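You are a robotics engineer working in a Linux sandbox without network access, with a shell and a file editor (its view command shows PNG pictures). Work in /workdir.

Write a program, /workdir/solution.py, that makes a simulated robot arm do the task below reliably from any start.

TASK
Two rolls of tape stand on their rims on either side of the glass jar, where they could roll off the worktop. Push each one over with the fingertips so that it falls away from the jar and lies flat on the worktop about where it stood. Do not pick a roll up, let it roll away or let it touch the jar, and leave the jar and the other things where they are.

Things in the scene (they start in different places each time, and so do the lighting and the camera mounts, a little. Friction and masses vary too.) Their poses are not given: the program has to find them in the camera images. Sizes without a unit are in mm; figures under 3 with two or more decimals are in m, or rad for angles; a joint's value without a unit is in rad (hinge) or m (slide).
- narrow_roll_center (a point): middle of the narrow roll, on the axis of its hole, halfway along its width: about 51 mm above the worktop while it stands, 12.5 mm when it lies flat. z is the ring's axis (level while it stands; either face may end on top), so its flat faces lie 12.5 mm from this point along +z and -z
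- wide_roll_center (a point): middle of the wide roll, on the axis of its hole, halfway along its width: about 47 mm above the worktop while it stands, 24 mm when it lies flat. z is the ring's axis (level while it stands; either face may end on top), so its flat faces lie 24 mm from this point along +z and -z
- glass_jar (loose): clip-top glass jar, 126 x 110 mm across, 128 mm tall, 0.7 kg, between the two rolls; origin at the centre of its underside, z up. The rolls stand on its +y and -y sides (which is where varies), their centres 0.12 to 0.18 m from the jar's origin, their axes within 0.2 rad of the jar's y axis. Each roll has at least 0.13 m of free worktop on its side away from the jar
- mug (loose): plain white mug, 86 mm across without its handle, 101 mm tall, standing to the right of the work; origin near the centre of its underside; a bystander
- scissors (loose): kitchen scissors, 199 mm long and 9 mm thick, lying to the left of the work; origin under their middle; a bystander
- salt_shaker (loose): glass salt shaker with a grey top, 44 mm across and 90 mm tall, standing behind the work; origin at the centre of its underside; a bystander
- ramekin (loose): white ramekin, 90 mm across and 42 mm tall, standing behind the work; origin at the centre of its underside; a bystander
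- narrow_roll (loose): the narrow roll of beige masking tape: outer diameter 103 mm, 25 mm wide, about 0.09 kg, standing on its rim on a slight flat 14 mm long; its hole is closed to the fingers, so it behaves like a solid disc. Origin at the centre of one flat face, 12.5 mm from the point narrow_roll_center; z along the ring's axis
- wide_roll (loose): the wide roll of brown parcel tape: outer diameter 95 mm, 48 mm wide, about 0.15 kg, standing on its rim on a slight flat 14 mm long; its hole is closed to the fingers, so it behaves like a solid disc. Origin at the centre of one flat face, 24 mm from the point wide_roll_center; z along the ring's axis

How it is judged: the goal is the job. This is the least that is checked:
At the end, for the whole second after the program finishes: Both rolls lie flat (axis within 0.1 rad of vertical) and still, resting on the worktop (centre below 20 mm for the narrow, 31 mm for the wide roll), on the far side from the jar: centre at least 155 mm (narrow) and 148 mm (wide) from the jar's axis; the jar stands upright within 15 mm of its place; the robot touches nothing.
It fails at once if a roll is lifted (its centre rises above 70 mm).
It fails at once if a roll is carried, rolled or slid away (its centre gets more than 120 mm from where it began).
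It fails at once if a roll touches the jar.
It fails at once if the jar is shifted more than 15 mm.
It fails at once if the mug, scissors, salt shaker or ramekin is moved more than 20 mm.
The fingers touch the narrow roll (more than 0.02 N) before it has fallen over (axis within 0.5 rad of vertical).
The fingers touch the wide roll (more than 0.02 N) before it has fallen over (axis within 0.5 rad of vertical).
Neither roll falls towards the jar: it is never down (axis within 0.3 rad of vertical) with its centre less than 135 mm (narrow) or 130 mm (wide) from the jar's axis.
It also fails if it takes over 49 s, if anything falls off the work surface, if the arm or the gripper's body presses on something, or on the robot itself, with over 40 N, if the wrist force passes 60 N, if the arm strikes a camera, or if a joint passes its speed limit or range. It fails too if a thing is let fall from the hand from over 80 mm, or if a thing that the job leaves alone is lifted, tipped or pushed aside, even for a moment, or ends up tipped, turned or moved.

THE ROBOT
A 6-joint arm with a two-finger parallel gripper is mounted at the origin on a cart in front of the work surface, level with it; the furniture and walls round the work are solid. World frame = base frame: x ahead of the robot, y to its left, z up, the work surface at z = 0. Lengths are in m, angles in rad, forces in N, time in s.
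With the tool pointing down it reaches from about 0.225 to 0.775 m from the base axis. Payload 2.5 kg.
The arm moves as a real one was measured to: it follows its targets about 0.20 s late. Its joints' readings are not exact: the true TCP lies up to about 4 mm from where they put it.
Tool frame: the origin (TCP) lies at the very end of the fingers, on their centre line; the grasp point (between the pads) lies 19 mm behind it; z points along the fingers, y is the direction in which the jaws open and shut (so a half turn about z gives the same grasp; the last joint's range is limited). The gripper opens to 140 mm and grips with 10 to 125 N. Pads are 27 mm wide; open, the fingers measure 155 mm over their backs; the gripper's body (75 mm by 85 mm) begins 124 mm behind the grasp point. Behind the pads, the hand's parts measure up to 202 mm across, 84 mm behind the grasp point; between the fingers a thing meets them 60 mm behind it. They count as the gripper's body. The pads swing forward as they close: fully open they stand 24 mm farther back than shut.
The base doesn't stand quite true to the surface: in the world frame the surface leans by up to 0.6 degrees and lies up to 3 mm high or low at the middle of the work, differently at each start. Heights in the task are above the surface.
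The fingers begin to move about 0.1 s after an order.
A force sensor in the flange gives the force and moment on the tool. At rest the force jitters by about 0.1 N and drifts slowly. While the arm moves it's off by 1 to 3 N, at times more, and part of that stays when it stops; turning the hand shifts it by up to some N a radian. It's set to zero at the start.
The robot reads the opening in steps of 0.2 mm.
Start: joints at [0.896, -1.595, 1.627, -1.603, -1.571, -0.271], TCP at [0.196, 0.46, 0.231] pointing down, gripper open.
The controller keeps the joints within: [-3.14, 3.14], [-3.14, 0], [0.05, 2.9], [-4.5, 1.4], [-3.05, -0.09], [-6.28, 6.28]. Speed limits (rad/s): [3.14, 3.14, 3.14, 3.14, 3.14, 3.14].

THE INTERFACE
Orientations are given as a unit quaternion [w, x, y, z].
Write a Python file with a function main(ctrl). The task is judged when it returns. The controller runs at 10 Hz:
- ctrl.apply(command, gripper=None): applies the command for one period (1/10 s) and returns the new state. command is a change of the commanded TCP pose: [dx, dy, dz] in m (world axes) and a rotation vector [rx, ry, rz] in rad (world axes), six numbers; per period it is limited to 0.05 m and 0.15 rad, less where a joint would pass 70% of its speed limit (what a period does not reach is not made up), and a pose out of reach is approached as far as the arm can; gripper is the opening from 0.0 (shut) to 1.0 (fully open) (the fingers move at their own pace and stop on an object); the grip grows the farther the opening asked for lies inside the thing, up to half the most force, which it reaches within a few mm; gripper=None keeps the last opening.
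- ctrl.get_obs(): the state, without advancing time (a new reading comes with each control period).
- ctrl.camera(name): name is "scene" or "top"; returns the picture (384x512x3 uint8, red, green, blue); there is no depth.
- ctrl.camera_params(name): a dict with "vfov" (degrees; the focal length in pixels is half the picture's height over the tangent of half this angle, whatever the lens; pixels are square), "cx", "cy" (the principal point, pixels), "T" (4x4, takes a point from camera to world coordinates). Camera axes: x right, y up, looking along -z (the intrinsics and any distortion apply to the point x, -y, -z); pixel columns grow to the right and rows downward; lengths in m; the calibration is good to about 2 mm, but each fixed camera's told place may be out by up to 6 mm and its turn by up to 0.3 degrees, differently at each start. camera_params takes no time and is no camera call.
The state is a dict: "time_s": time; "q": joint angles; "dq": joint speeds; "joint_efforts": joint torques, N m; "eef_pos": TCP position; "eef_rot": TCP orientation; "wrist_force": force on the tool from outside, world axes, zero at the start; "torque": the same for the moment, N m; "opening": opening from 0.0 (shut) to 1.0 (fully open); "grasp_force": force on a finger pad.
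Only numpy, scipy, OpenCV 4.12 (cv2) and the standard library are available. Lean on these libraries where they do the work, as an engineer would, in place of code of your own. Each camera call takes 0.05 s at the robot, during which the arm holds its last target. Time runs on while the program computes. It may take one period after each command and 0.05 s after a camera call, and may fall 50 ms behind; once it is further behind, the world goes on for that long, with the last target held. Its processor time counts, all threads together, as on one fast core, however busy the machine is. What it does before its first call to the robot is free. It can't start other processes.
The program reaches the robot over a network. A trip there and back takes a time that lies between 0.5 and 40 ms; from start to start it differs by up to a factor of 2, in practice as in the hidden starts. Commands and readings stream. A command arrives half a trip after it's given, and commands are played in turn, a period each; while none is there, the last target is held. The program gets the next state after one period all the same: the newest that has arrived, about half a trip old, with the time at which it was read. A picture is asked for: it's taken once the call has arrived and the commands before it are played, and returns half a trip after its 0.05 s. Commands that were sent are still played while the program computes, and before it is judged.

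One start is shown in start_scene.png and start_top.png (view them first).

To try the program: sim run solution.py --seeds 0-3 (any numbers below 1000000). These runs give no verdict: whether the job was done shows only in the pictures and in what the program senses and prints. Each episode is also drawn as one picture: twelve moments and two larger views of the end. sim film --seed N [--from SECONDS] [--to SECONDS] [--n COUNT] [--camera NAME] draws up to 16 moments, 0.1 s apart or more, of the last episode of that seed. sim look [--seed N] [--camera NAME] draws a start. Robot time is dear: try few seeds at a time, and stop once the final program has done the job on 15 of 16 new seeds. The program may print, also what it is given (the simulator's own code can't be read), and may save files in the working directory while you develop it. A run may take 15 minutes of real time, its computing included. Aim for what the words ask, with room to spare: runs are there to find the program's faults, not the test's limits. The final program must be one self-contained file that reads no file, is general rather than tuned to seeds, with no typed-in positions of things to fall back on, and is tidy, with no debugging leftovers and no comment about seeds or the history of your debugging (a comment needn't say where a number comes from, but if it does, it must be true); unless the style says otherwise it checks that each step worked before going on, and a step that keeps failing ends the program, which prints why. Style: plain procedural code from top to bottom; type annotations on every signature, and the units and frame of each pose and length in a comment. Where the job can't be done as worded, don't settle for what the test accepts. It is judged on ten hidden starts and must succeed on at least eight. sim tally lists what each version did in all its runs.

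View /workdir/start_scene.png

View /workdir/start_top.png

```bash
cd /workdir; ls -la; sim --help; python3 -c "import numpy,scipy,cv2;print(numpy.__version__,scipy.__version__,cv2.__version__)"; nproc
```

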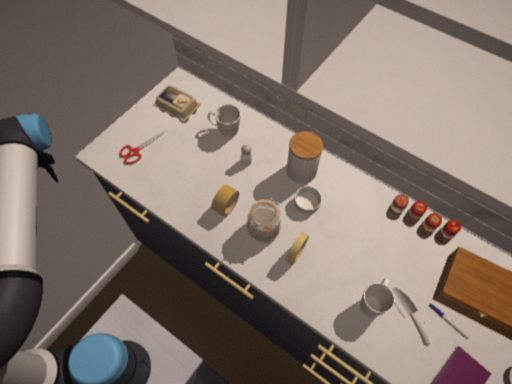

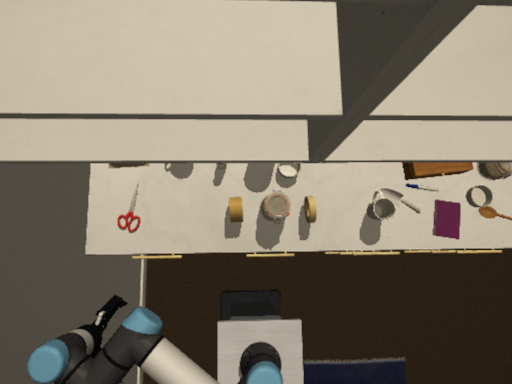

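```text
total 568
drwxr-xr-x  3 agent agent   4096 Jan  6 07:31 .
drwxr-xr-x 23 root  root    4096 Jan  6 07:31 ..
drwxr-xr-x  2 agent agent   4096 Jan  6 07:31 pics
-rw-r--r--  1 agent agent 299209 Jan  1  1970 start_scene.png
-rw-r--r--  1 agent agent 263773 Jan  1  1970 start_top.png
usage: sim [-h] {run,look,film,tally} ...

positional arguments:
  {run,look,film,tally}

options:
  -h, --help            show this help message and exit
2.3.5 1.16.1 4.12.0
4
```

```bash
cd /workdir; for c in run look film tally; do sim $c --help; done; ls pics; sim look --seed 1; sim look --seed 2 --camera top; ls -la pics
```

```text
usage: sim run [-h] [--seeds SEEDS] [--film] program

positional arguments:
  program

options:
  -h, --help     show this help message and exit
  --seeds SEEDS
  --film
usage: sim look [-h] [--seed SEED] [--camera CAMERA]

options:
  -h, --help       show this help message and exit
  --seed SEED
  --camera CAMERA
usage: sim film [-h] [--seed SEED] [--from START] [--to STOP] [--n N]
                [--camera CAMERA]

options:
  -h, --help       show this help message and exit
  --seed SEED
  --from START
  --to STOP
  --n N
  --camera CAMERA
usage: sim tally [-h] [program]

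positional arguments:
  program

options:
  -h, --help  show this help message and exit
picture: /workdir/pics/look_1.png
picture: /workdir/pics/look_2.png
total 568
drwxr-xr-x 2 agent agent   4096 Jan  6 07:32 .
drwxr-xr-x 3 agent agent   4096 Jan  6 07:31 ..
-rw-r--r-- 1 agent agent 300330 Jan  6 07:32 look_1.png
-rw-r--r-- 1 agent agent 266797 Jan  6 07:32 look_2.png
```

```bash
cd /workdir; mkdir -p data; cat > cap.py <<'E'
import numpy as np, pickle, time, os
def main(ctrl):
    d={}
    for n in ("scene","top"):
        d[n]=ctrl.camera(n); d[n+"_p"]=ctrl.camera_params(n)
    d["obs"]=ctrl.get_obs()
    k=len(os.listdir("data"))
    pickle.dump(d,open(f"data/c{time.time_ns()}_{np.random.randint(1e6)}.pkl","wb"))
    print(d["scene_p"],d["top_p"],d["obs"])
E
time sim run cap.py --seeds 0-7; ls data pics
```

```text
seed 0: ran (1.46 s)
  peaks (forces smoothed over 0.04 s; joint_speed as a share of its limit): {'wrist_N': 0.03, 'joint_speed': 0.0}
  printed:
    {'vfov': 50.33161457278104, 'cx': 259.52874292763204, 'cy': 193.97686127731606, 'T': array([[ 0.55691827,  0.73716081, -0.38266953,  0.10259878],
           [-0.83024321,  0.48122419, -0.28128187, -0.37613277],
           [-0.02320014,  0.4743598 ,  0.8800253 ,  1.23517338],
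           [ 0.        ,  0.        ,  0.        ,  1.        ]])} {'vfov': 57.40612595369413, 'cx': 254.03462294164422, 'cy': 192.8997566695508, 'T': array([[ 0.00270839,  0.9877885 , -0.15577724,  0.43746249],
           [-0.99824631,  0.01188264,  0.05799236,  0.10324387],
           [ 0.05913523,  0.15534698,  0.9860884 ,  1.36135475],
           [ 0.        ,  0.        ,  0.        ,  1.        ]])} {'time_s': 0.15, 'q': array([ 0.895692, -1.594524,  1.627212, -1.603464, -1.570788, -0.271284]), 'dq': array([-0.00093881,  0.00053662, -0.00084235,  0.00021596, -0.00144021,
           -0.00021765]), 'joint_efforts': array([-2.08880998e-02, -2.29578833e+01, -2.36816868e+01, -2.61855085e+00,
           -1.48668841e-02, -2.95833229e-03]), 'eef_pos': array([0.19644422, 0.4597843 , 0.23120092]), 'eef_rot': array([-8.40377256e-07,  8.34546058e-01,  5.50938179e-01, -1.09509037e-05]), 'wrist_force': array([-0.02171192,  0.10520526, -0.08264139]), 'torque': array([ 0.00438534, -0.00121996,  0.00351645]), 'grasp_force': 0.0, 'opening': 1.0006857142857142}
seed 1: ran (1.43 s)
  peaks (forces smoothed over 0.04 s; joint_speed as a share of its limit): {'wrist_N': 0.02, 'joint_speed': 0.0}
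  printed:
    {'vfov': 50.33161457278104, 'cx': 259.52874292763204, 'cy': 193.97686127731606, 'T': array([[ 0.57089158,  0.72274975, -0.38950687,  0.12881922],
           [-0.82099147,  0.49821898, -0.27883841, -0.35018856],
           [-0.00747067,  0.47896831,  0.8778004 ,  1.24149008],
           [ 0.        ,  0.        ,  0.        ,  1.        ]])} {'vfov': 57.40612595369413, 'cx': 254.03462294164422, 'cy': 192.8997566695508, 'T': array([[-0.01850709,  0.99216199, -0.12358026,  0.4482169 ],
           [-0.99756738, -0.01001531,  0.06898555,  0.10087065],
           [ 0.06720715,  0.12455636,  0.98993379,  1.3550224 ],
           [ 0.        ,  0.        ,  0.        ,  1.        ]])} {'time_s': 0.125, 'q': array([ 0.89568 , -1.594512,  1.627224, -1.6035  , -1.570836, -0.271356]), 'dq': array([ 2.86902147e-04, -4.21210786e-06, -3.11281131e-04,  4.98067604e-04,
           -1.67720369e-04,  1.11075721e-04]), 'joint_efforts': array([-2.35645556e-01, -2.25317854e+01, -2.37123929e+01, -2.64045358e+00,
           -2.08952402e-02,  1.66441764e-03]), 'eef_pos': array([0.19646819, 0.45977859, 0.23119284]), 'eef_rot': array([2.01565850e-05, 8.34529529e-01, 5.50963215e-01, 2.12996725e-06]), 'wrist_force': array([ 0.07646659,  0.31059818, -0.04166163]), 'torque': array([-0.00568712, -0.00170369,  0.00027517]), 'grasp_force': 0.0, 'opening': 1.0006857142857142}
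seed 2: ran (1.43 s)
  peaks (forces smoothed over 0.04 s; joint_speed as a share of its limit): {'wrist_N': 0.03, 'joint_speed': 0.0}
  printed:
    {'vfov': 50.33161457278104, 'cx': 259.52874292763204, 'cy': 193.97686127731606, 'T': array([[ 0.57443098,  0.71888314, -0.3914538 ,  0.09553344],
           [-0.81853761,  0.50154229, -0.28009198, -0.37816277],
           [-0.00502277,  0.48131317,  0.87653431,  1.23892109],
           [ 0.        ,  0.        ,  0.        ,  1.        ]])} {'vfov': 57.40612595369413, 'cx': 254.03462294164422, 'cy': 192.8997566695508, 'T': array([[-0.02931566,  0.98767559, -0.153745  ,  0.42084291],
           [-0.99846093, -0.0216904 ,  0.05104204,  0.08301387],
           [ 0.04707819,  0.15500471,  0.98679136,  1.38206363],
           [ 0.        ,  0.        ,  0.        ,  1.        ]])} {'time_s': 0.125, 'q': array([ 0.895704, -1.594536,  1.627236, -1.6035  , -1.570824, -0.271248]), 'dq': array([-0.00025347, -0.0001608 ,  0.00026061, -0.00050848, -0.00038476,
            0.00041323]), 'joint_efforts': array([ 3.40536078e-02, -2.30537550e+01, -2.36757826e+01, -2.61052764e+00,
           -1.28115867e-02,  4.05460447e-03]), 'eef_pos': array([0.19645024, 0.45978126, 0.2311985 ]), 'eef_rot': array([1.26034571e-05, 8.34552669e-01, 5.50928164e-01, 5.99812874e-06]), 'wrist_force': array([-0.14263485,  0.15500505,  0.19416486]), 'torque': array([-0.00848708, -0.00604365,  0.00602311]), 'grasp_force': 0.0, 'opening': 1.0006857142857142}
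seed 3: ran (1.43 s)
  peaks (forces smoothed over 0.04 s; joint_speed as a share of its limit): {'wrist_N': 0.02, 'joint_speed': 0.0}
  printed:
    {'vfov': 50.33161457278104, 'cx': 259.52874292763204, 'cy': 193.97686127731606, 'T': array([[ 0.61255505,  0.68434162, -0.39554123,  0.09493331],
           [-0.79021216,  0.54188858, -0.28621933, -0.36145468],
           [ 0.01846747,  0.48788658,  0.87271165,  1.23869515],
           [ 0.        ,  0.        ,  0.        ,  1.        ]])} {'vfov': 57.40612595369413, 'cx': 254.03462294164422, 'cy': 192.8997566695508, 'T': array([[-0.01283529,  0.988743  , -0.14907224,  0.42487213],
           [-0.99842231, -0.00452265,  0.05596819,  0.08821865],
           [ 0.05466396,  0.14955541,  0.98724112,  1.37329371],
           [ 0.        ,  0.        ,  0.        ,  1.        ]])} {'time_s': 0.125, 'q': array([ 0.895668, -1.594464,  1.6272  , -1.603524, -1.570824, -0.271284]), 'dq': array([-2.15771160e-05,  2.10771602e-04, -4.41549852e-04, -9.22398360e-04,
           -1.11613275e-04, -8.69473490e-06]), 'joint_efforts': array([ 2.69294470e-01, -2.31265316e+01, -2.36729357e+01, -2.61126803e+00,
            7.79138777e-04,  1.56530057e-04]), 'eef_pos': array([0.19648304, 0.45979449, 0.23118392]), 'eef_rot': array([1.44465455e-05, 8.34552669e-01, 5.50928164e-01, 2.87699447e-07]), 'wrist_force': array([ 0.01190431, -0.01974436, -0.13515149]), 'torque': array([ 0.00195664,  0.00082094, -0.00705343]), 'grasp_force': 0.0, 'opening': 1.0006857142857142}
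seed 4: ran (1.45 s)
  peaks (forces smoothed over 0.04 s; joint_speed as a share of its limit): {'wrist_N': 0.04, 'joint_speed': 0.0}
  printed:
    {'vfov': 50.33161457278104, 'cx': 259.52874292763204, 'cy': 193.97686127731606, 'T': array([[ 5.64386104e-01,  7.33497721e-01, -3.78747171e-01,
             1.21180788e-01],
           [-8.25510937e-01,  5.01400916e-01, -2.59092290e-01,
            -3.44839140e-01],
           [-1.39425722e-04,  4.58888020e-01,  8.88494100e-01,
             1.26550418e+00],
           [ 0.00000000e+00,  0.00000000e+00,  0.00000000e+00,
             1.00000000e+00]])} {'vfov': 57.40612595369413, 'cx': 254.03462294164422, 'cy': 192.8997566695508, 'T': array([[-0.03203905,  0.9878869 , -0.15183207,  0.44713417],
           [-0.99715954, -0.02123335,  0.07226335,  0.10072073],
           [ 0.06816412,  0.15371604,  0.98576114,  1.35417036],
           [ 0.        ,  0.        ,  0.        ,  1.        ]])} {'time_s': 0.1417, 'q': array([ 0.89574 , -1.594524,  1.627176, -1.603512, -1.570848, -0.271284]), 'dq': array([ 1.92741433e-04,  3.41748949e-04,  3.02339995e-04, -2.21693683e-05,
            2.49549484e-04,  1.10526765e-04]), 'joint_efforts': array([-1.70177001e-01, -2.25615709e+01, -2.37069607e+01, -2.63542242e+00,
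           -1.90413525e-02,  1.69631636e-03]), 'eef_pos': array([0.19645659, 0.45980374, 0.23122343]), 'eef_rot': array([1.48078852e-05, 8.34532835e-01, 5.50958207e-01, 3.82338309e-05]), 'wrist_force': array([ 0.00949553, -0.00497651, -0.0041908 ]), 'torque': array([-0.00773408,  0.00307415,  0.0023764 ]), 'grasp_force': 0.0, 'opening': 1.0006857142857142}
seed 5: ran (1.43 s)
  peaks (forces smoothed over 0.04 s; joint_speed as a share of its limit): {'wrist_N': 0.02, 'joint_speed': 0.0}
  printed:
    {'vfov': 50.33161457278104, 'cx': 259.52874292763204, 'cy': 193.97686127731606, 'T': array([[ 0.54871616,  0.72949049, -0.40835548,  0.10951382],
           [-0.83589795,  0.47078828, -0.28219321, -0.3521949 ],
           [-0.01360828,  0.49618749,  0.86810874,  1.23195306],
           [ 0.        ,  0.        ,  0.        ,  1.        ]])} {'vfov': 57.40612595369413, 'cx': 254.03462294164422, 'cy': 192.8997566695508, 'T': array([[-0.01958487,  0.98640925, -0.16313559,  0.41386992],
           [-0.99832261, -0.01040215,  0.05695411,  0.08666071],
           [ 0.0544831 ,  0.16397738,  0.98495838,  1.38010684],
           [ 0.        ,  0.        ,  0.        ,  1.        ]])} {'time_s': 0.125, 'q': array([ 0.895728, -1.5945  ,  1.6272  , -1.603524, -1.5708  , -0.271236]), 'dq': array([ 1.02310164e-05, -8.83003691e-05, -5.32920207e-04, -5.76403823e-05,
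           -1.21860744e-04,  1.92684102e-04]), 'joint_efforts': array([-2.10530221e-02, -2.30586259e+01, -2.36798851e+01, -2.61411734e+00,
           -1.81957423e-02,  1.26353452e-03]), 'eef_pos': array([0.19644748, 0.45980952, 0.23120126]), 'eef_rot': array([-2.50276463e-06,  8.34549364e-01,  5.50933172e-01,  1.37317460e-05]), 'wrist_force': array([-0.10257041, -0.13521214,  0.15652006]), 'torque': array([-0.00540814, -0.00122905, -0.00242818]), 'grasp_force': 0.0, 'opening': 1.0006857142857142}
seed 6: ran (1.46 s)
  peaks (forces smoothed over 0.04 s; joint_speed as a share of its limit): {'wrist_N': 0.02, 'joint_speed': 0.0}
  printed:
    {'vfov': 50.33161457278104, 'cx': 259.52874292763204, 'cy': 193.97686127731606, 'T': array([[ 0.55367035,  0.73920573, -0.38343712,  0.12911347],
           [-0.83260664,  0.48329363, -0.2705429 , -0.34357568],
           [-0.01467415,  0.46904388,  0.88305295,  1.26529703],
           [ 0.        ,  0.        ,  0.        ,  1.        ]])} {'vfov': 57.40612595369413, 'cx': 254.03462294164422, 'cy': 192.8997566695508, 'T': array([[ 0.02401501,  0.9896054 , -0.14179006,  0.43125228],
           [-0.99805817,  0.03188676,  0.05350819,  0.07739085],
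           [ 0.05747322,  0.14022973,  0.98844952,  1.38513008],
           [ 0.        ,  0.        ,  0.        ,  1.        ]])} {'time_s': 0.15, 'q': array([ 0.895704, -1.594464,  1.6272  , -1.603464, -1.570824, -0.271308]), 'dq': array([-4.96352746e-04, -5.49289832e-04,  9.44284413e-05,  2.99426187e-04,
           -4.36292117e-04,  9.82157500e-04]), 'joint_efforts': array([-2.02579309e-01, -2.26429246e+01, -2.37047325e+01, -2.62863124e+00,
           -2.34889861e-02,  3.21645535e-03]), 'eef_pos': array([0.1964536 , 0.45978546, 0.23117792]), 'eef_rot': array([ 2.36610776e-05,  8.34536140e-01,  5.50953201e-01, -2.82620364e-05]), 'wrist_force': array([ 0.1066933 ,  0.03411182, -0.13581919]), 'torque': array([0.0089322 , 0.01095558, 0.00047238]), 'grasp_force': 0.0, 'opening': 1.0006857142857142}
seed 7: ran (1.46 s)
  peaks (forces smoothed over 0.04 s; joint_speed as a share of its limit): {'wrist_N': 0.02, 'joint_speed': 0.0}
  printed:
    {'vfov': 50.33161457278104, 'cx': 259.52874292763204, 'cy': 193.97686127731606, 'T': array([[ 0.53577227,  0.73301805, -0.41908546,  0.08269357],
           [-0.8442608 ,  0.45736074, -0.27936509, -0.37256763],
           [-0.01310642,  0.50349349,  0.8638996 ,  1.22726735],
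           [ 0.        ,  0.        ,  0.        ,  1.        ]])} {'vfov': 57.40612595369413, 'cx': 254.03462294164422, 'cy': 192.8997566695508, 'T': array([[-0.01634404,  0.98947151, -0.14380197,  0.43199205],
           [-0.99665115, -0.0045975 ,  0.08164154,  0.09808368],
           [ 0.08012084,  0.14465475,  0.98623306,  1.35157836],
           [ 0.        ,  0.        ,  0.        ,  1.        ]])} {'time_s': 0.1417, 'q': array([ 0.895704, -1.594512,  1.627188, -1.603464, -1.570812, -0.271272]), 'dq': array([-5.76404151e-04,  4.04951847e-04, -3.27084114e-04, -4.11084208e-04,
           -3.34481612e-04,  4.36281738e-05]), 'joint_efforts': array([ 1.14149545e-01, -2.31738612e+01, -2.36758732e+01, -2.60873281e+00,
           -1.05840682e-02, -3.33604743e-03]), 'eef_pos': array([0.19645101, 0.45978882, 0.23120694]), 'eef_rot': array([ 8.73660728e-06,  8.34546058e-01,  5.50938179e-01, -1.55496338e-06]), 'wrist_force': array([-0.15042657,  0.12076144, -0.15963436]), 'torque': array([-0.00883535,  0.00442224, -0.0077145 ]), 'grasp_force': 0.0, 'opening': 1.0006857142857142}
8 run
data:
c1799220738832789172_772273.pkl
c1799220739145723783_630400.pkl
c1799220739268177496_366895.pkl
c1799220739272706295_43988.pkl
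c1799220743519401652_766827.pkl
c1799220743551558320_649850.pkl
c1799220743739556169_861949.pkl
c1799220743770918687_685168.pkl

pics:
look_1.png
look_2.png

real	0m9.123s
user	0m0.022s
sys	0m0.009s
```

```bash
cd /workdir; cat > mont.py <<'E'
import pickle,glob,cv2,numpy as np
def proj(p,P):
    T=p['T'];c=(np.atleast_2d(P)-T[:3,3])@T[:3,:3];f=192/np.tan(np.radians(p['vfov'])/2)
    return np.c_[p['cx']+f*c[:,0]/-c[:,2],p['cy']-f*c[:,1]/-c[:,2]]
fs=sorted(glob.glob('data/c*.pkl'))
for n,(x0,y0,w,h) in dict(scene=(170,130,190,160),top=(180,140,190,130)).items():
    ims=[]
    for f in fs:
        d=pickle.load(open(f,'rb'))
        ims.append(cv2.resize(d[n][y0:y0+h,x0:x0+w,::-1],None,fx=3,fy=3,interpolation=cv2.INTER_CUBIC))
    ims.append(ims[0]*0)
    cv2.imwrite(f'pics/m_{n}.png',np.vstack([np.hstack(ims[i:i+3]) for i in (0,3,6)]))
E
python3 mont.py
```

View /workdir/pics/m_scene.png

View /workdir/pics/m_top.png

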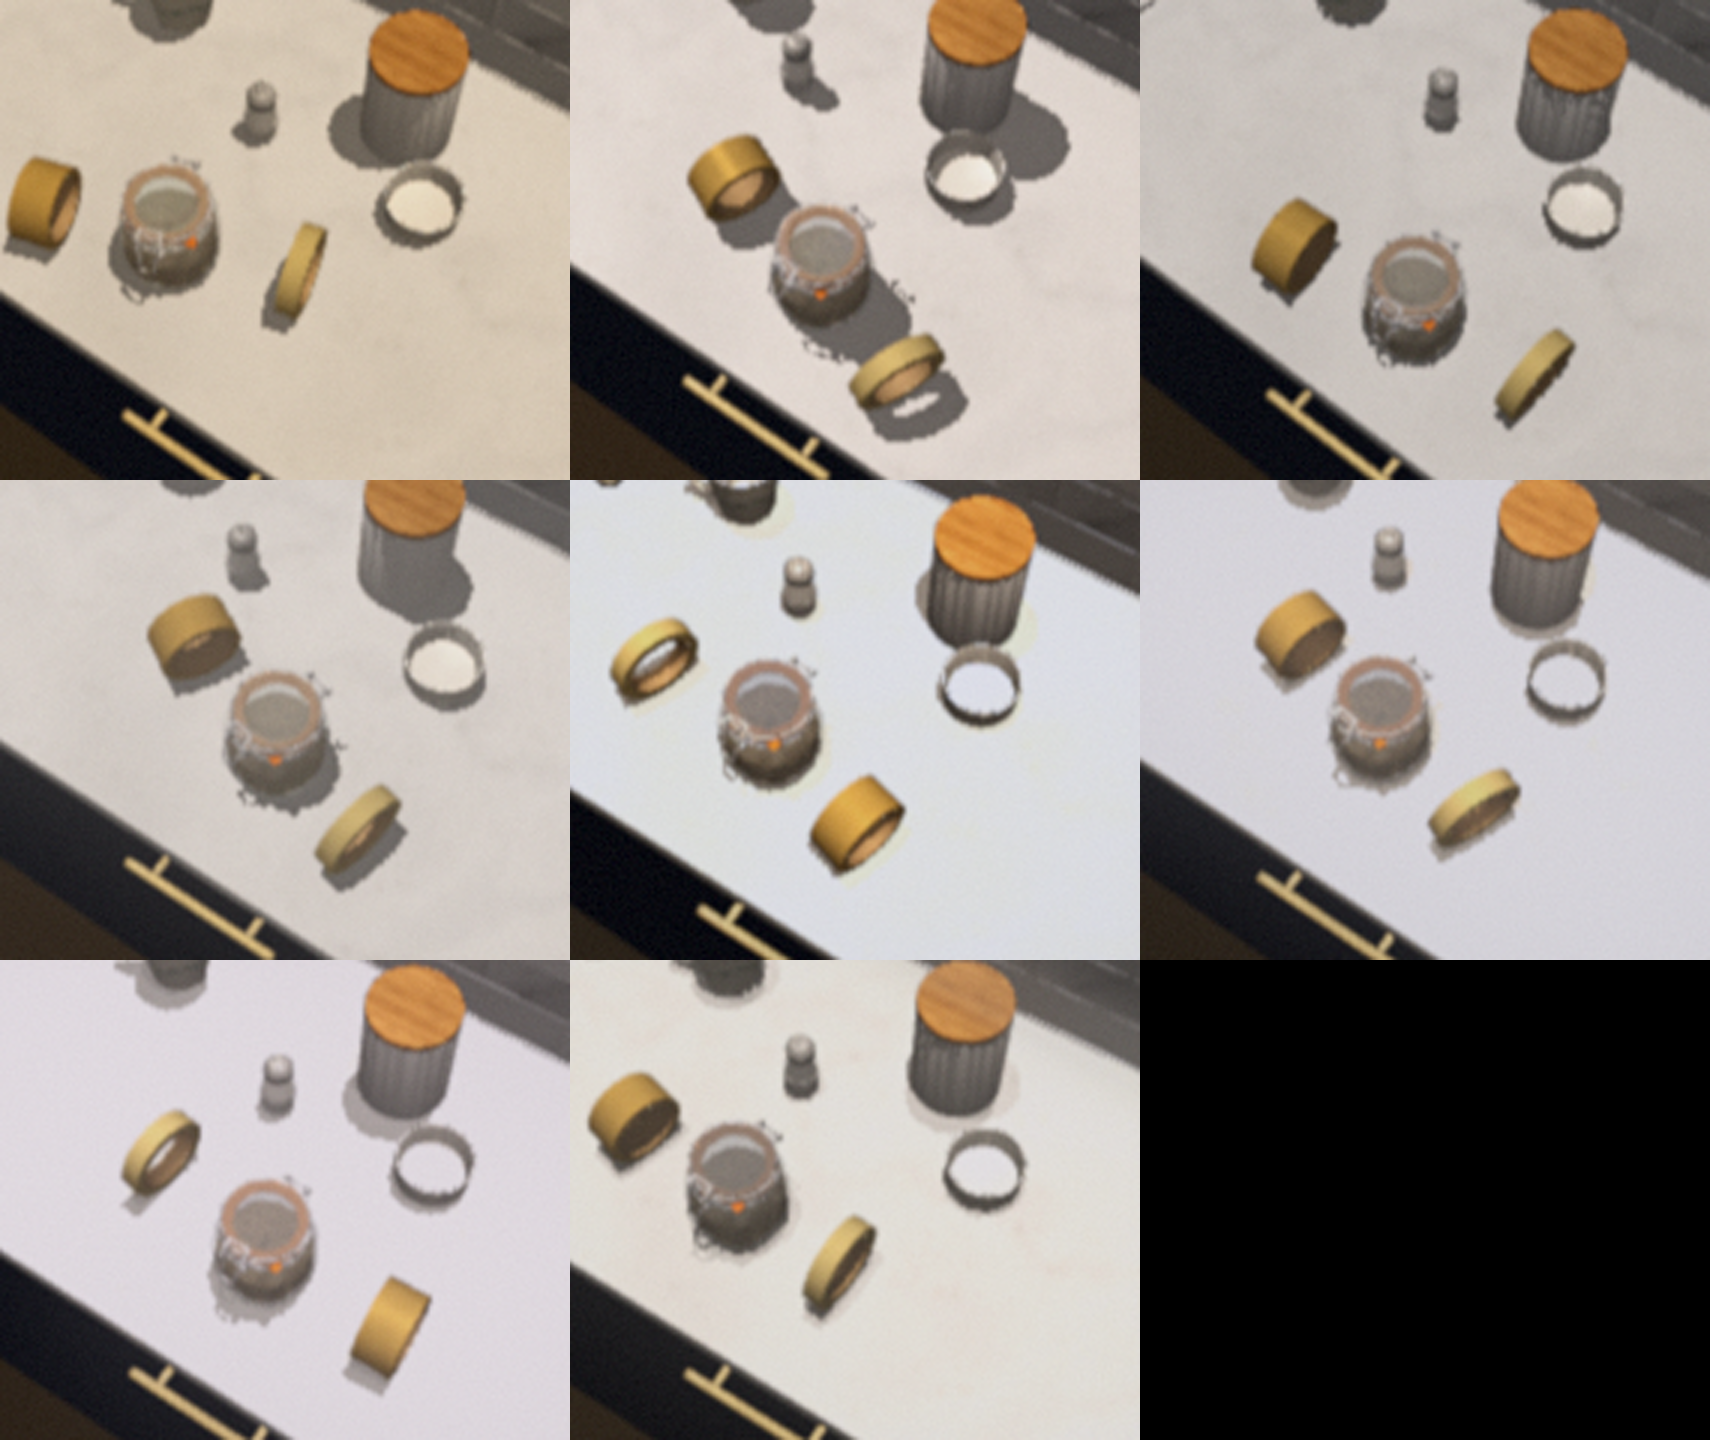

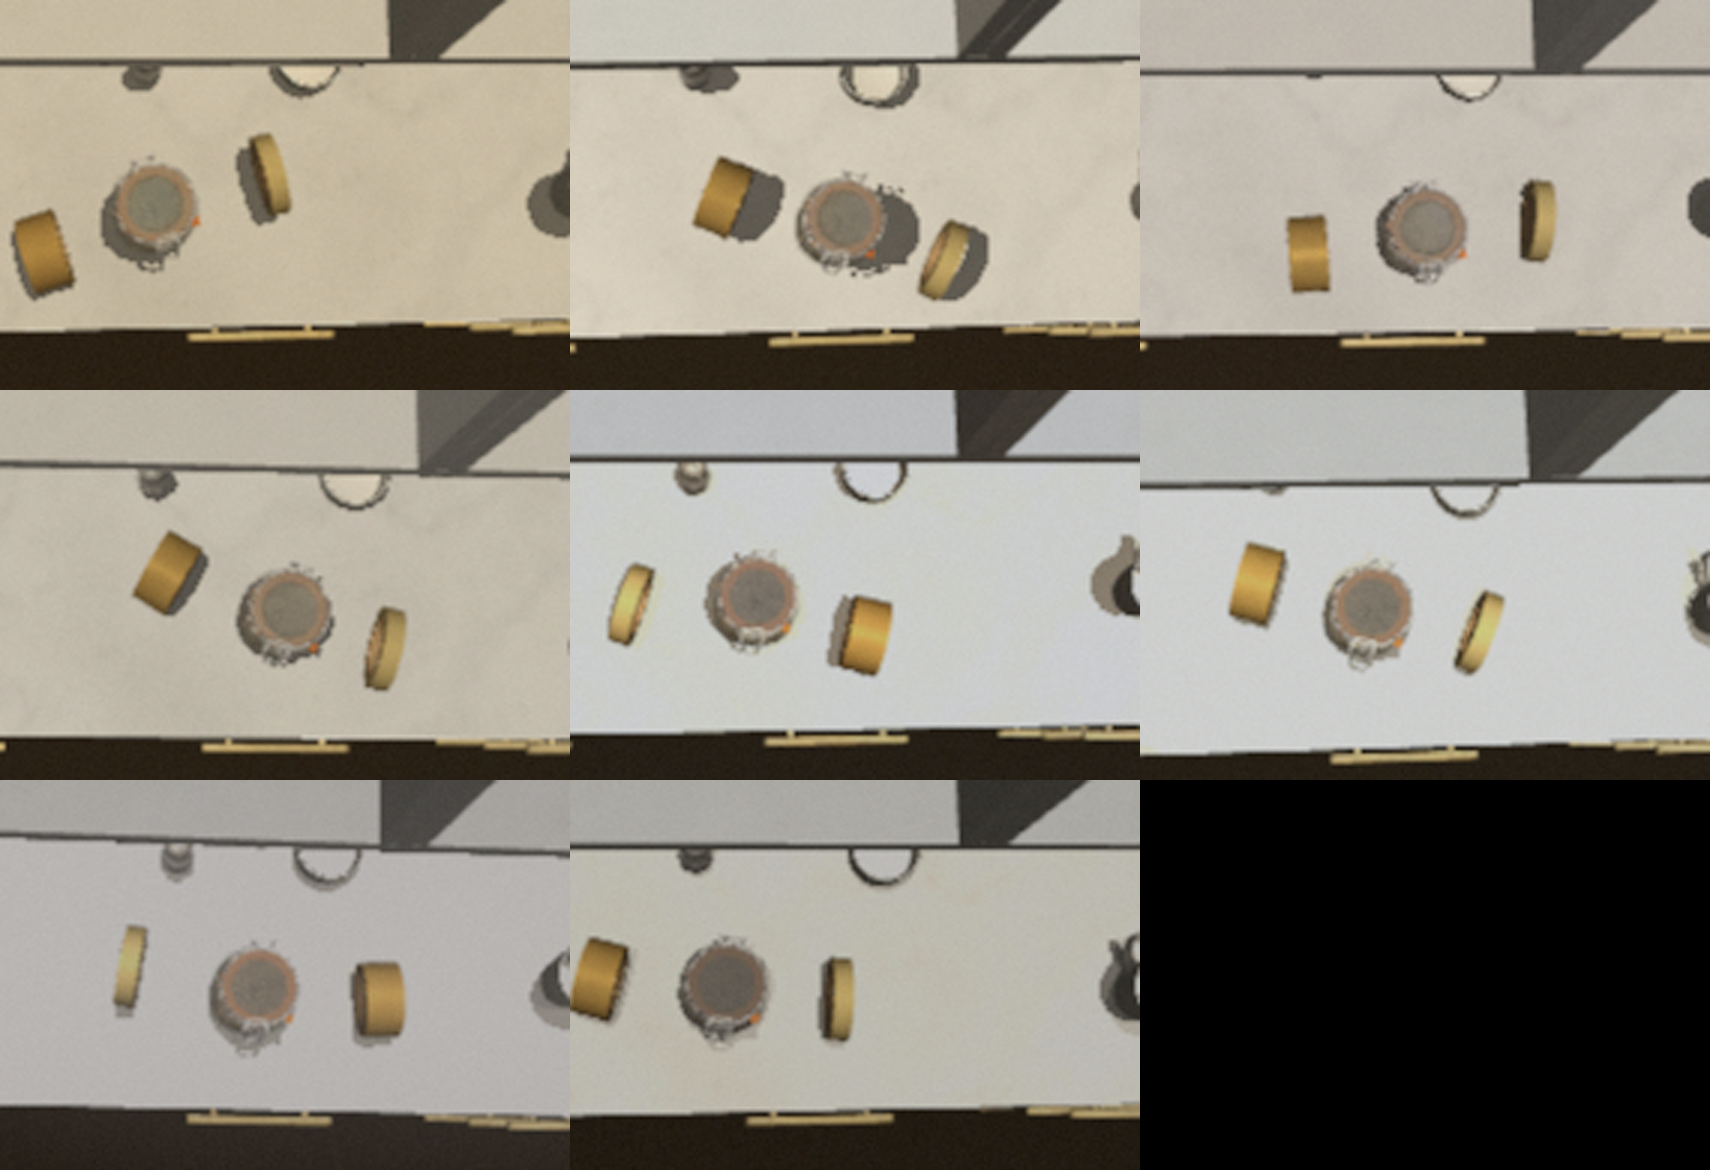

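```bash
cd /workdir; cat > t1.py <<'E'
import pickle,glob,cv2,numpy as np
fs=sorted(glob.glob('data/c*.pkl'))
d=pickle.load(open(fs[0],'rb'))
cv2.imwrite('pics/a.png',np.vstack([cv2.resize(d[n][:,:,::-1],None,fx=2,fy=2,interpolation=cv2.INTER_CUBIC) for n in('scene','top')]))
print(d['scene_p'],d['top_p'])
rows=[]
for f in fs:
    d=pickle.load(open(f,'rb'));r=[]
    for n,(x0,y0) in dict(scene=(160,150),top=(160,140)).items():
        im=d[n].astype(float); w=np.median(im[y0+20:y0+100,x0+20:x0+180].reshape(-1,3),0)
        im=im/w
        c=im[y0:y0+130,x0:x0+200]
        a=(c[...,1]-c[...,2]); b=(c[...,0]+c[...,1]-2*c[...,2])/(c[...,0]+c[...,1]+0.1)
        r+= [np.clip(a*600,0,255),np.clip(b*400,0,255)]
    rows.append(np.hstack(r))
cv2.imwrite('pics/b.png',cv2.resize(np.vstack(rows).astype(np.uint8),None,fx=2,fy=2,interpolation=cv2.INTER_NEAREST))
E
python3 t1.py
```

View /workdir/pics/a.png

View /workdir/pics/b.png

```text
{'vfov': 50.33161457278104, 'cx': 259.52874292763204, 'cy': 193.97686127731606, 'T': array([[ 0.57089158,  0.72274975, -0.38950687,  0.12881922],
       [-0.82099147,  0.49821898, -0.27883841, -0.35018856],
       [-0.00747067,  0.47896831,  0.8778004 ,  1.24149008],
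       [ 0.        ,  0.        ,  0.        ,  1.        ]])} {'vfov': 57.40612595369413, 'cx': 254.03462294164422, 'cy': 192.8997566695508, 'T': array([[-0.01850709,  0.99216199, -0.12358026,  0.4482169 ],
       [-0.99756738, -0.01001531,  0.06898555,  0.10087065],
       [ 0.06720715,  0.12455636,  0.98993379,  1.3550224 ],
       [ 0.        ,  0.        ,  0.        ,  1.        ]])}
```

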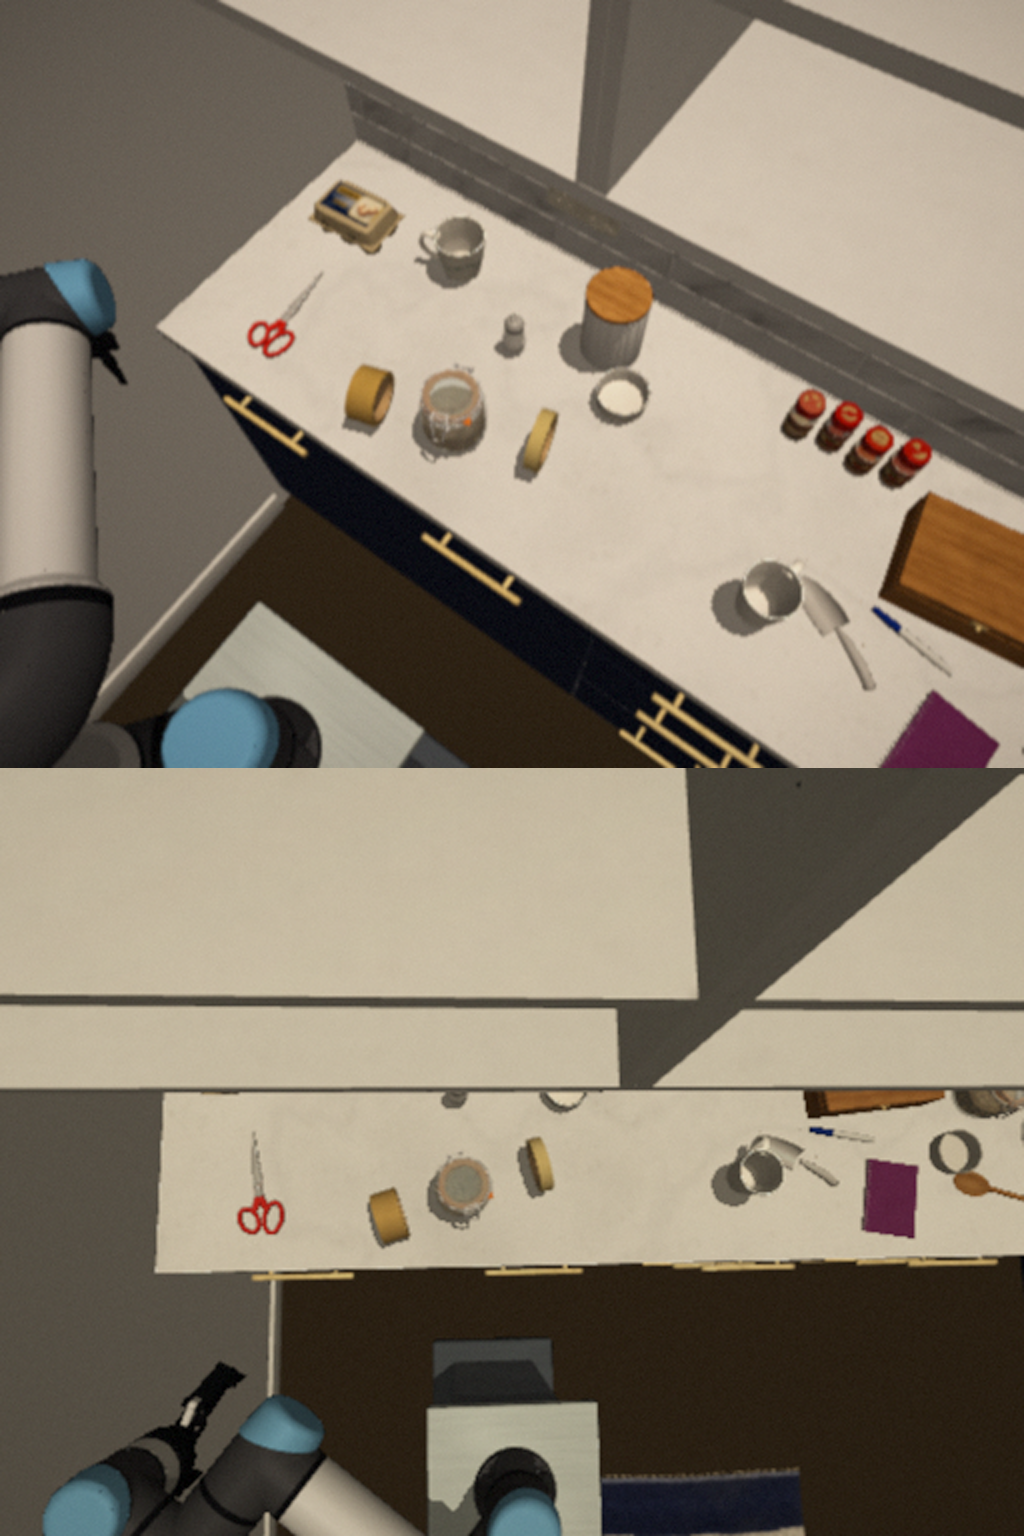

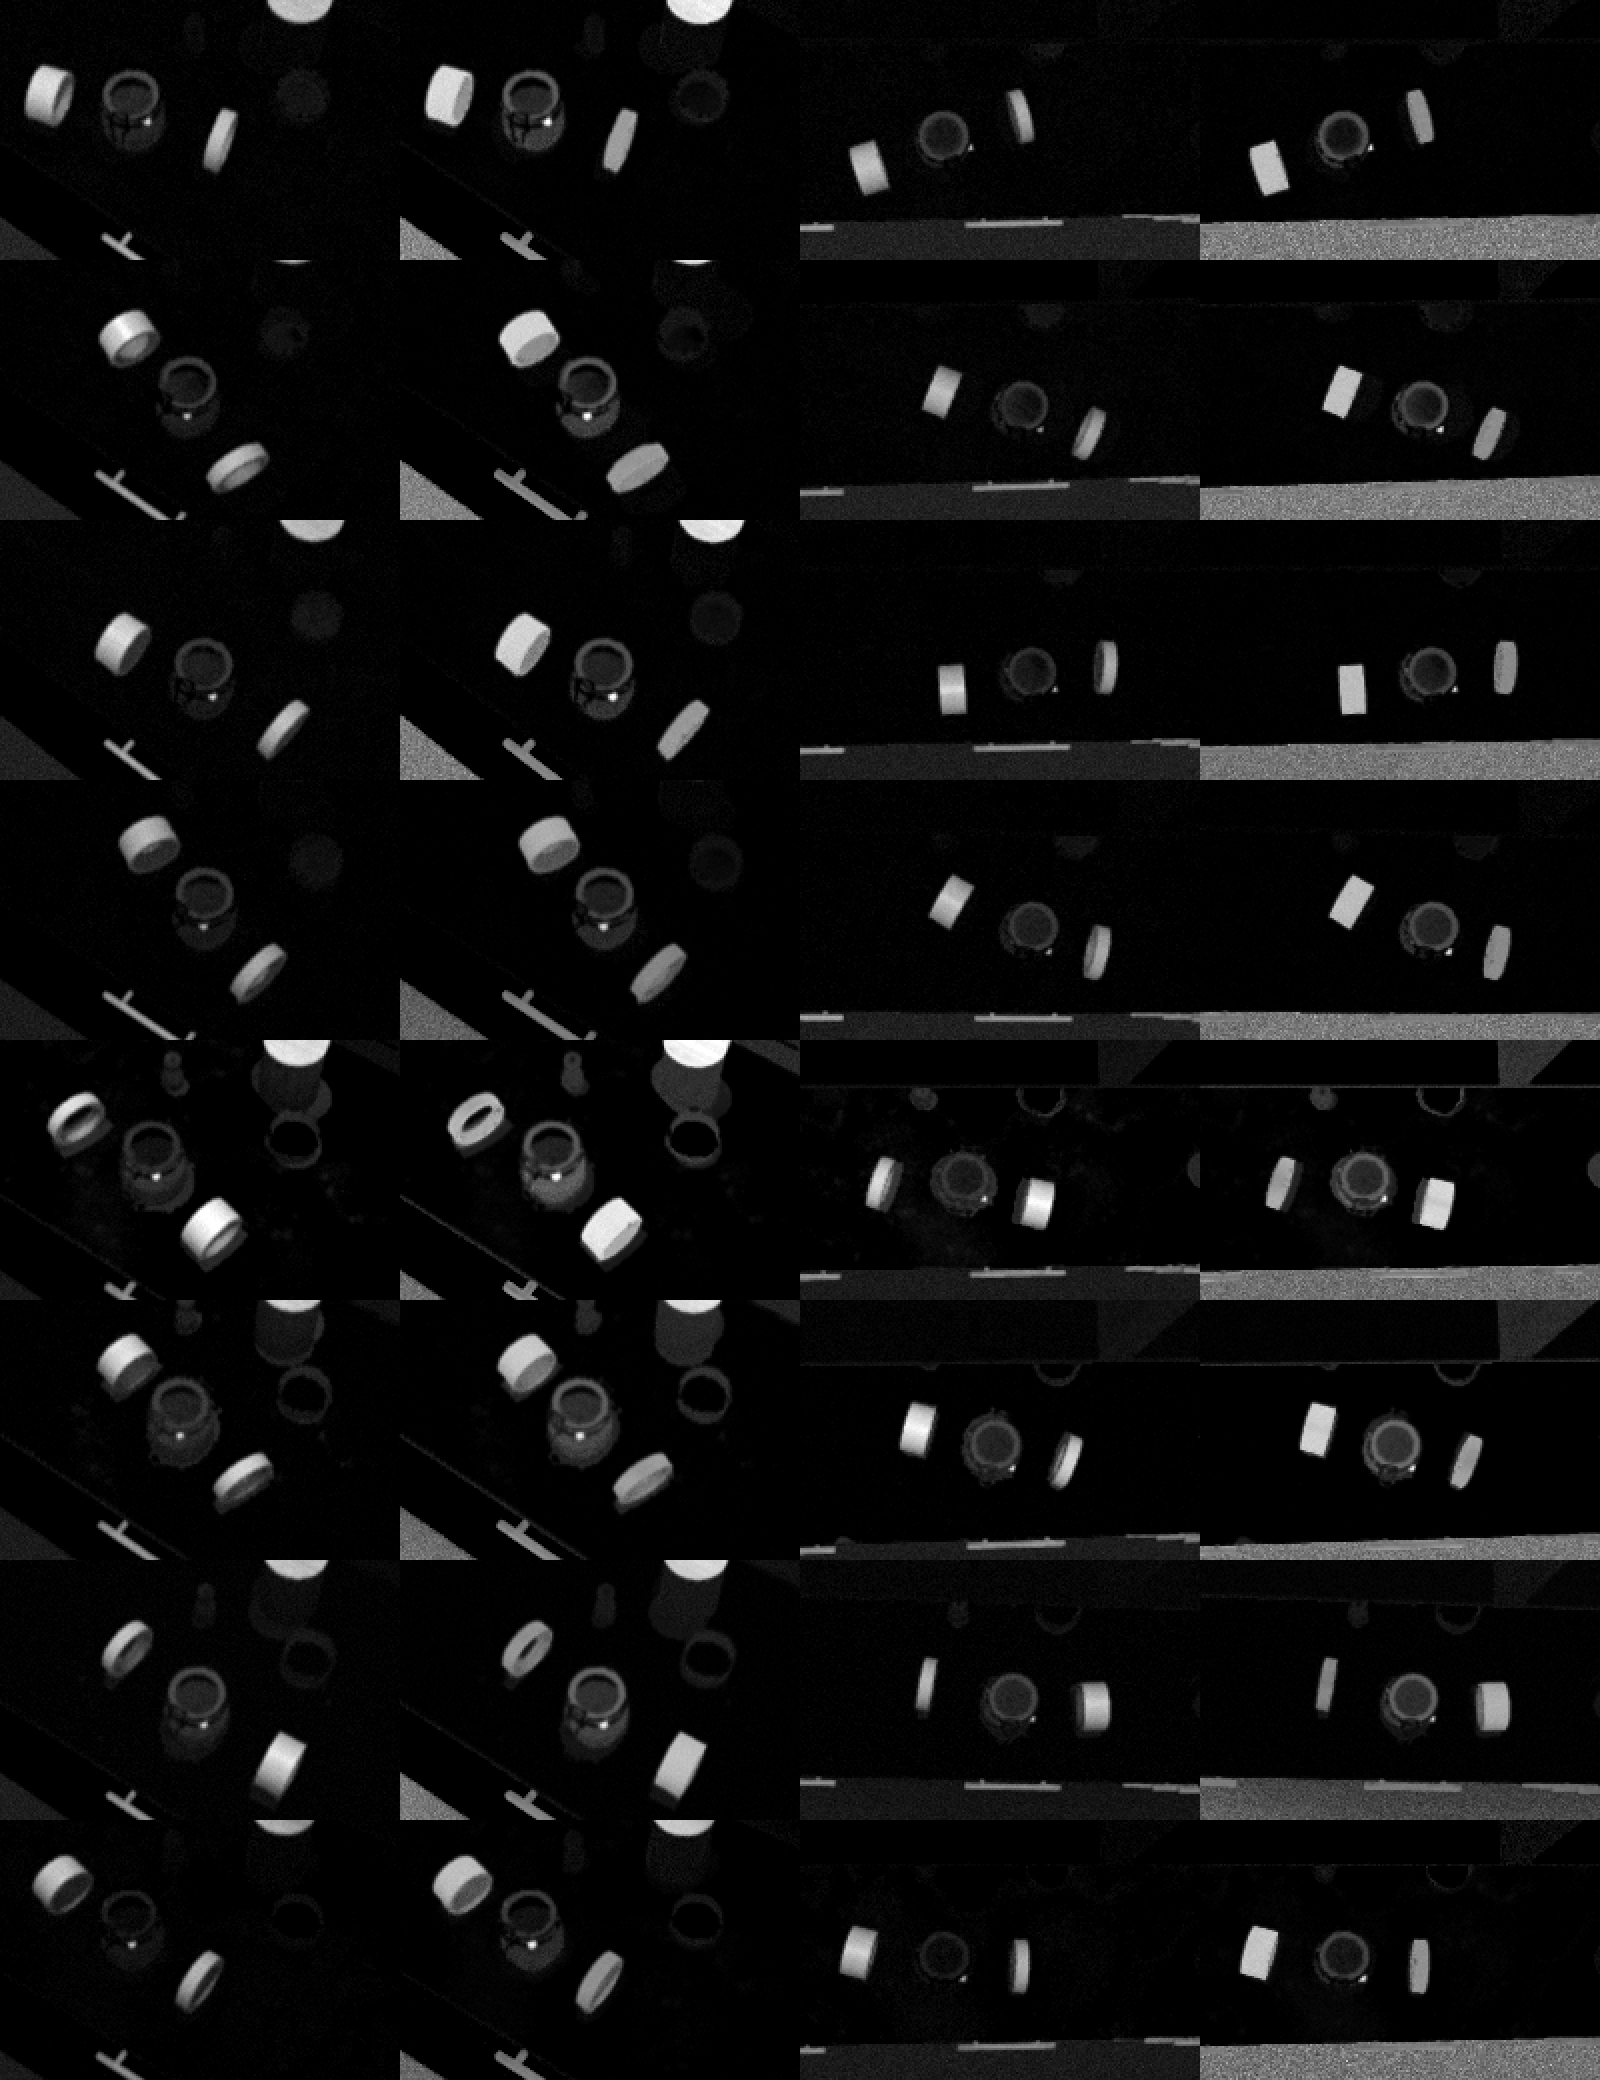

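```bash
cd /workdir; cat > t2.py <<'E'
import pickle,glob,cv2,numpy as np
from scipy.optimize import least_squares
from scipy.ndimage import map_coordinates
def F(p): return 192/np.tan(np.radians(p['vfov'])/2)
def proj(p,P):
    T=p['T'];c=(np.atleast_2d(P)-T[:3,3])@T[:3,:3];f=F(p)
    return np.c_[p['cx']+f*c[:,0]/-c[:,2],p['cy']-f*c[:,1]/-c[:,2]]
def ray(p,u): return p['T'][:3,:3]@np.array([(u[0]-p['cx'])/F(p),-(u[1]-p['cy'])/F(p),-1])
def back(p,u,z):
    r=ray(p,u);o=p['T'][:3,3];return o+r*(z-o[2])/r[2]
fs=sorted(glob.glob('data/c*.pkl'))
d=pickle.load(open(fs[0],'rb'))
s,t=d['scene_p'],d['top_p']
n=np.cross(ray(t,(100,(1091-768)/2)),ray(t,(400,(1089-768)/2)))
for u in((347,85),(580,203),(1020,440),(215,0)):
    r=ray(s,np.array(u)/2);o=s['T'][:3,3];print('shelf',o+r*(n@(t['T'][:3,3]-o))/(n@r))
print('edge',back(t,(80,252),0),back(t,(400,245),0),back(s,(79,163),0),back(s,(179,70),0), 'canister',back(s,(310,147),.17),'salt',back(s,(256,172),0))
A=np.linspace(0,2*np.pi,48,endpoint=False);D=np.c_[np.cos(A),np.sin(A)]
def rims(x,R,W):
    a=np.array([np.cos(x[2]),np.sin(x[2]),0]);b=np.array([-a[1],a[0],0]);c=np.array([x[0],x[1],R-.0005])
    ring=c+R*(D[:,:1]*b+D[:,1:]*[0,0,1]);return np.vstack([ring+a*W/2,ring-a*W/2])
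for f in fs:
    d=pickle.load(open(f,'rb'));print()
    for n in('top','scene'):
        p=d[n+'_p'];im=d[n].astype(np.float32)
        g=np.array([(x,y,0) for x in np.linspace(.45,.65,15) for y in np.linspace(-.3,.3,30)]);u=proj(p,g).astype(int)
        im/=np.median(im[u[:,1],u[:,0]],0)
        Y=(im[...,0]+im[...,1]-2*im[...,2])/(im[...,0]+im[...,1]+.1)
        m=((Y>.25)&(im[...,1]>.15)).astype(np.uint8); m=cv2.morphologyEx(m,cv2.MORPH_OPEN,np.ones((3,3)))
        N,L,st,ce=cv2.connectedComponentsWithStats(m)
        out=[]
        for i in range(1,N):
            P=back(p,ce[i],.05)
            if not(80<st[i,4]<900 and .42<P[0]<.7 and abs(P[1])<.35):continue
            x0,y0,w,h=st[i,:4];x0-=3;y0-=3
            sub=Y[y0:y0+h+6,x0:x0+w+6]*cv2.dilate((L[y0:y0+h+6,x0:x0+w+6]==i).astype(np.uint8),np.ones((3,3)))
            lev=np.median(Y[L==i])*.5
            up=cv2.resize(sub,None,fx=6,fy=6,interpolation=cv2.INTER_LINEAR)>lev
            pts=(cv2.findNonZero(up.astype(np.uint8))[:,0]+.5)/6-.5+[x0,y0]
            H=(pts@D.T).max(0);best=[]
            for R,W in((.0515,.025),(.0475,.048)):
                r=least_squares(lambda x:(proj(p,rims(x,R,W))@D.T).max(0)+x[3]-H,[P[0],P[1],np.pi/2,0],x_scale=[.003,.003,.1,1])
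                best.append((np.sqrt(np.mean(r.fun**2)),W,r.x))
            best.sort(key=lambda b:b[0]);b=best[0]
            out.append((b[1],f"{n:6s} W{b[1]} rms {b[0]:.2f}/{best[1][0]:.2f} xy {b[2][0]*1e3:.1f} {b[2][1]*1e3:.1f} yaw {b[2][2]-np.pi/2:.3f} dil {b[2][3]:.2f}"))
        print(' | '.join(o[1] for o in sorted(out)))
E
python3 t2.py
```

```text
shelf [0.60982294 0.21956145 0.61592501]
shelf [ 0.6084953  -0.08413657  0.6214158 ]
shelf [ 0.61174443 -0.52854628  0.60569838]
shelf [0.60190979 0.39625309 0.65246577]
edge [0.40350581 0.65598616 0.        ] [ 0.40462696 -0.56630686  0.        ] [0.41333805 0.65594132 0.        ] [0.97164247 0.65481602 0.        ] canister [ 0.8353284  -0.04485327  0.17      ] salt [0.74585855 0.1055046  0.        ]

top    W0.025 rms 0.22/1.15 xy 591.8 -47.8 yaw 0.234 dil -0.69 | top    W0.048 rms 0.21/1.33 xy 499.9 232.5 yaw 0.294 dil -0.72
scene  W0.025 rms 0.22/1.41 xy 598.7 -52.6 yaw 0.248 dil -0.84 | scene  W0.048 rms 0.19/1.23 xy 507.0 227.4 yaw 0.309 dil -0.82

top    W0.025 rms 0.26/1.11 xy 495.0 -173.4 yaw -0.442 dil -0.53 | top    W0.048 rms 0.24/1.27 xy 582.6 104.5 yaw -0.402 dil -0.83
scene  W0.025 rms 0.31/1.26 xy 488.5 -165.9 yaw -0.446 dil -0.81 | scene  W0.048 rms 0.12/1.17 xy 575.5 110.9 yaw -0.426 dil -0.87

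top    W0.025 rms 0.18/1.11 xy 545.2 -207.6 yaw -0.084 dil -0.60 | top    W0.048 rms 0.23/1.27 xy 505.5 83.6 yaw 0.062 dil -0.89
scene  W0.025 rms 0.28/1.53 xy 544.5 -203.2 yaw -0.071 dil -0.86 | scene  W0.048 rms 0.29/1.31 xy 505.1 87.1 yaw 0.061 dil -0.92

top    W0.025 rms 0.14/1.21 xy 521.3 -176.9 yaw -0.220 dil -0.50 | top    W0.048 rms 0.23/1.30 xy 615.0 96.4 yaw -0.509 dil -0.73
scene  W0.025 rms 0.31/1.65 xy 516.1 -172.7 yaw -0.213 dil -1.18 | scene  W0.025 rms 0.61/1.05 xy 612.9 106.6 yaw -0.492 dil -1.12

top    W0.025 rms 0.28/1.07 xy 566.4 216.1 yaw -0.319 dil -0.56 | top    W0.048 rms 0.24/1.34 xy 523.4 -79.8 yaw -0.243 dil -0.72
scene  W0.025 rms 0.22/1.11 xy 566.9 215.7 yaw -0.305 dil -0.55 | scene  W0.048 rms 0.33/1.37 xy 525.7 -80.9 yaw -0.231 dil -0.96

top    W0.025 rms 0.21/1.28 xy 540.9 -136.5 yaw -0.407 dil -0.55 | top    W0.048 rms 0.23/1.29 xy 608.7 138.8 yaw -0.275 dil -0.70
scene  W0.025 rms 0.33/1.38 xy 545.0 -136.7 yaw -0.381 dil -0.68 | scene  W0.048 rms 0.43/1.34 xy 610.9 141.7 yaw -0.287 dil -0.94

top    W0.025 rms 0.22/1.22 xy 584.8 122.7 yaw -0.145 dil -0.72 | top    W0.048 rms 0.24/1.19 xy 552.4 -198.7 yaw 0.061 dil -0.96
scene  W0.025 rms 0.45/1.18 xy 585.5 114.6 yaw -0.183 dil -5.31 | scene  W0.025 rms 0.74/1.86 xy 591.4 137.4 yaw -0.119 dil -1.88 | scene  W0.048 rms 0.26/1.51 xy 557.1 -189.1 yaw 0.062 dil -1.15

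top    W0.025 rms 0.20/1.18 xy 546.7 -65.2 yaw -0.049 dil -0.67 | top    W0.048 rms 0.17/1.30 xy 574.4 230.7 yaw -0.255 dil -0.73
scene  W0.025 rms 0.36/1.64 xy 541.1 -60.6 yaw -0.027 dil -1.43 | scene  W0.025 rms 0.62/0.97 xy 571.9 239.0 yaw -0.265 dil -1.27
```

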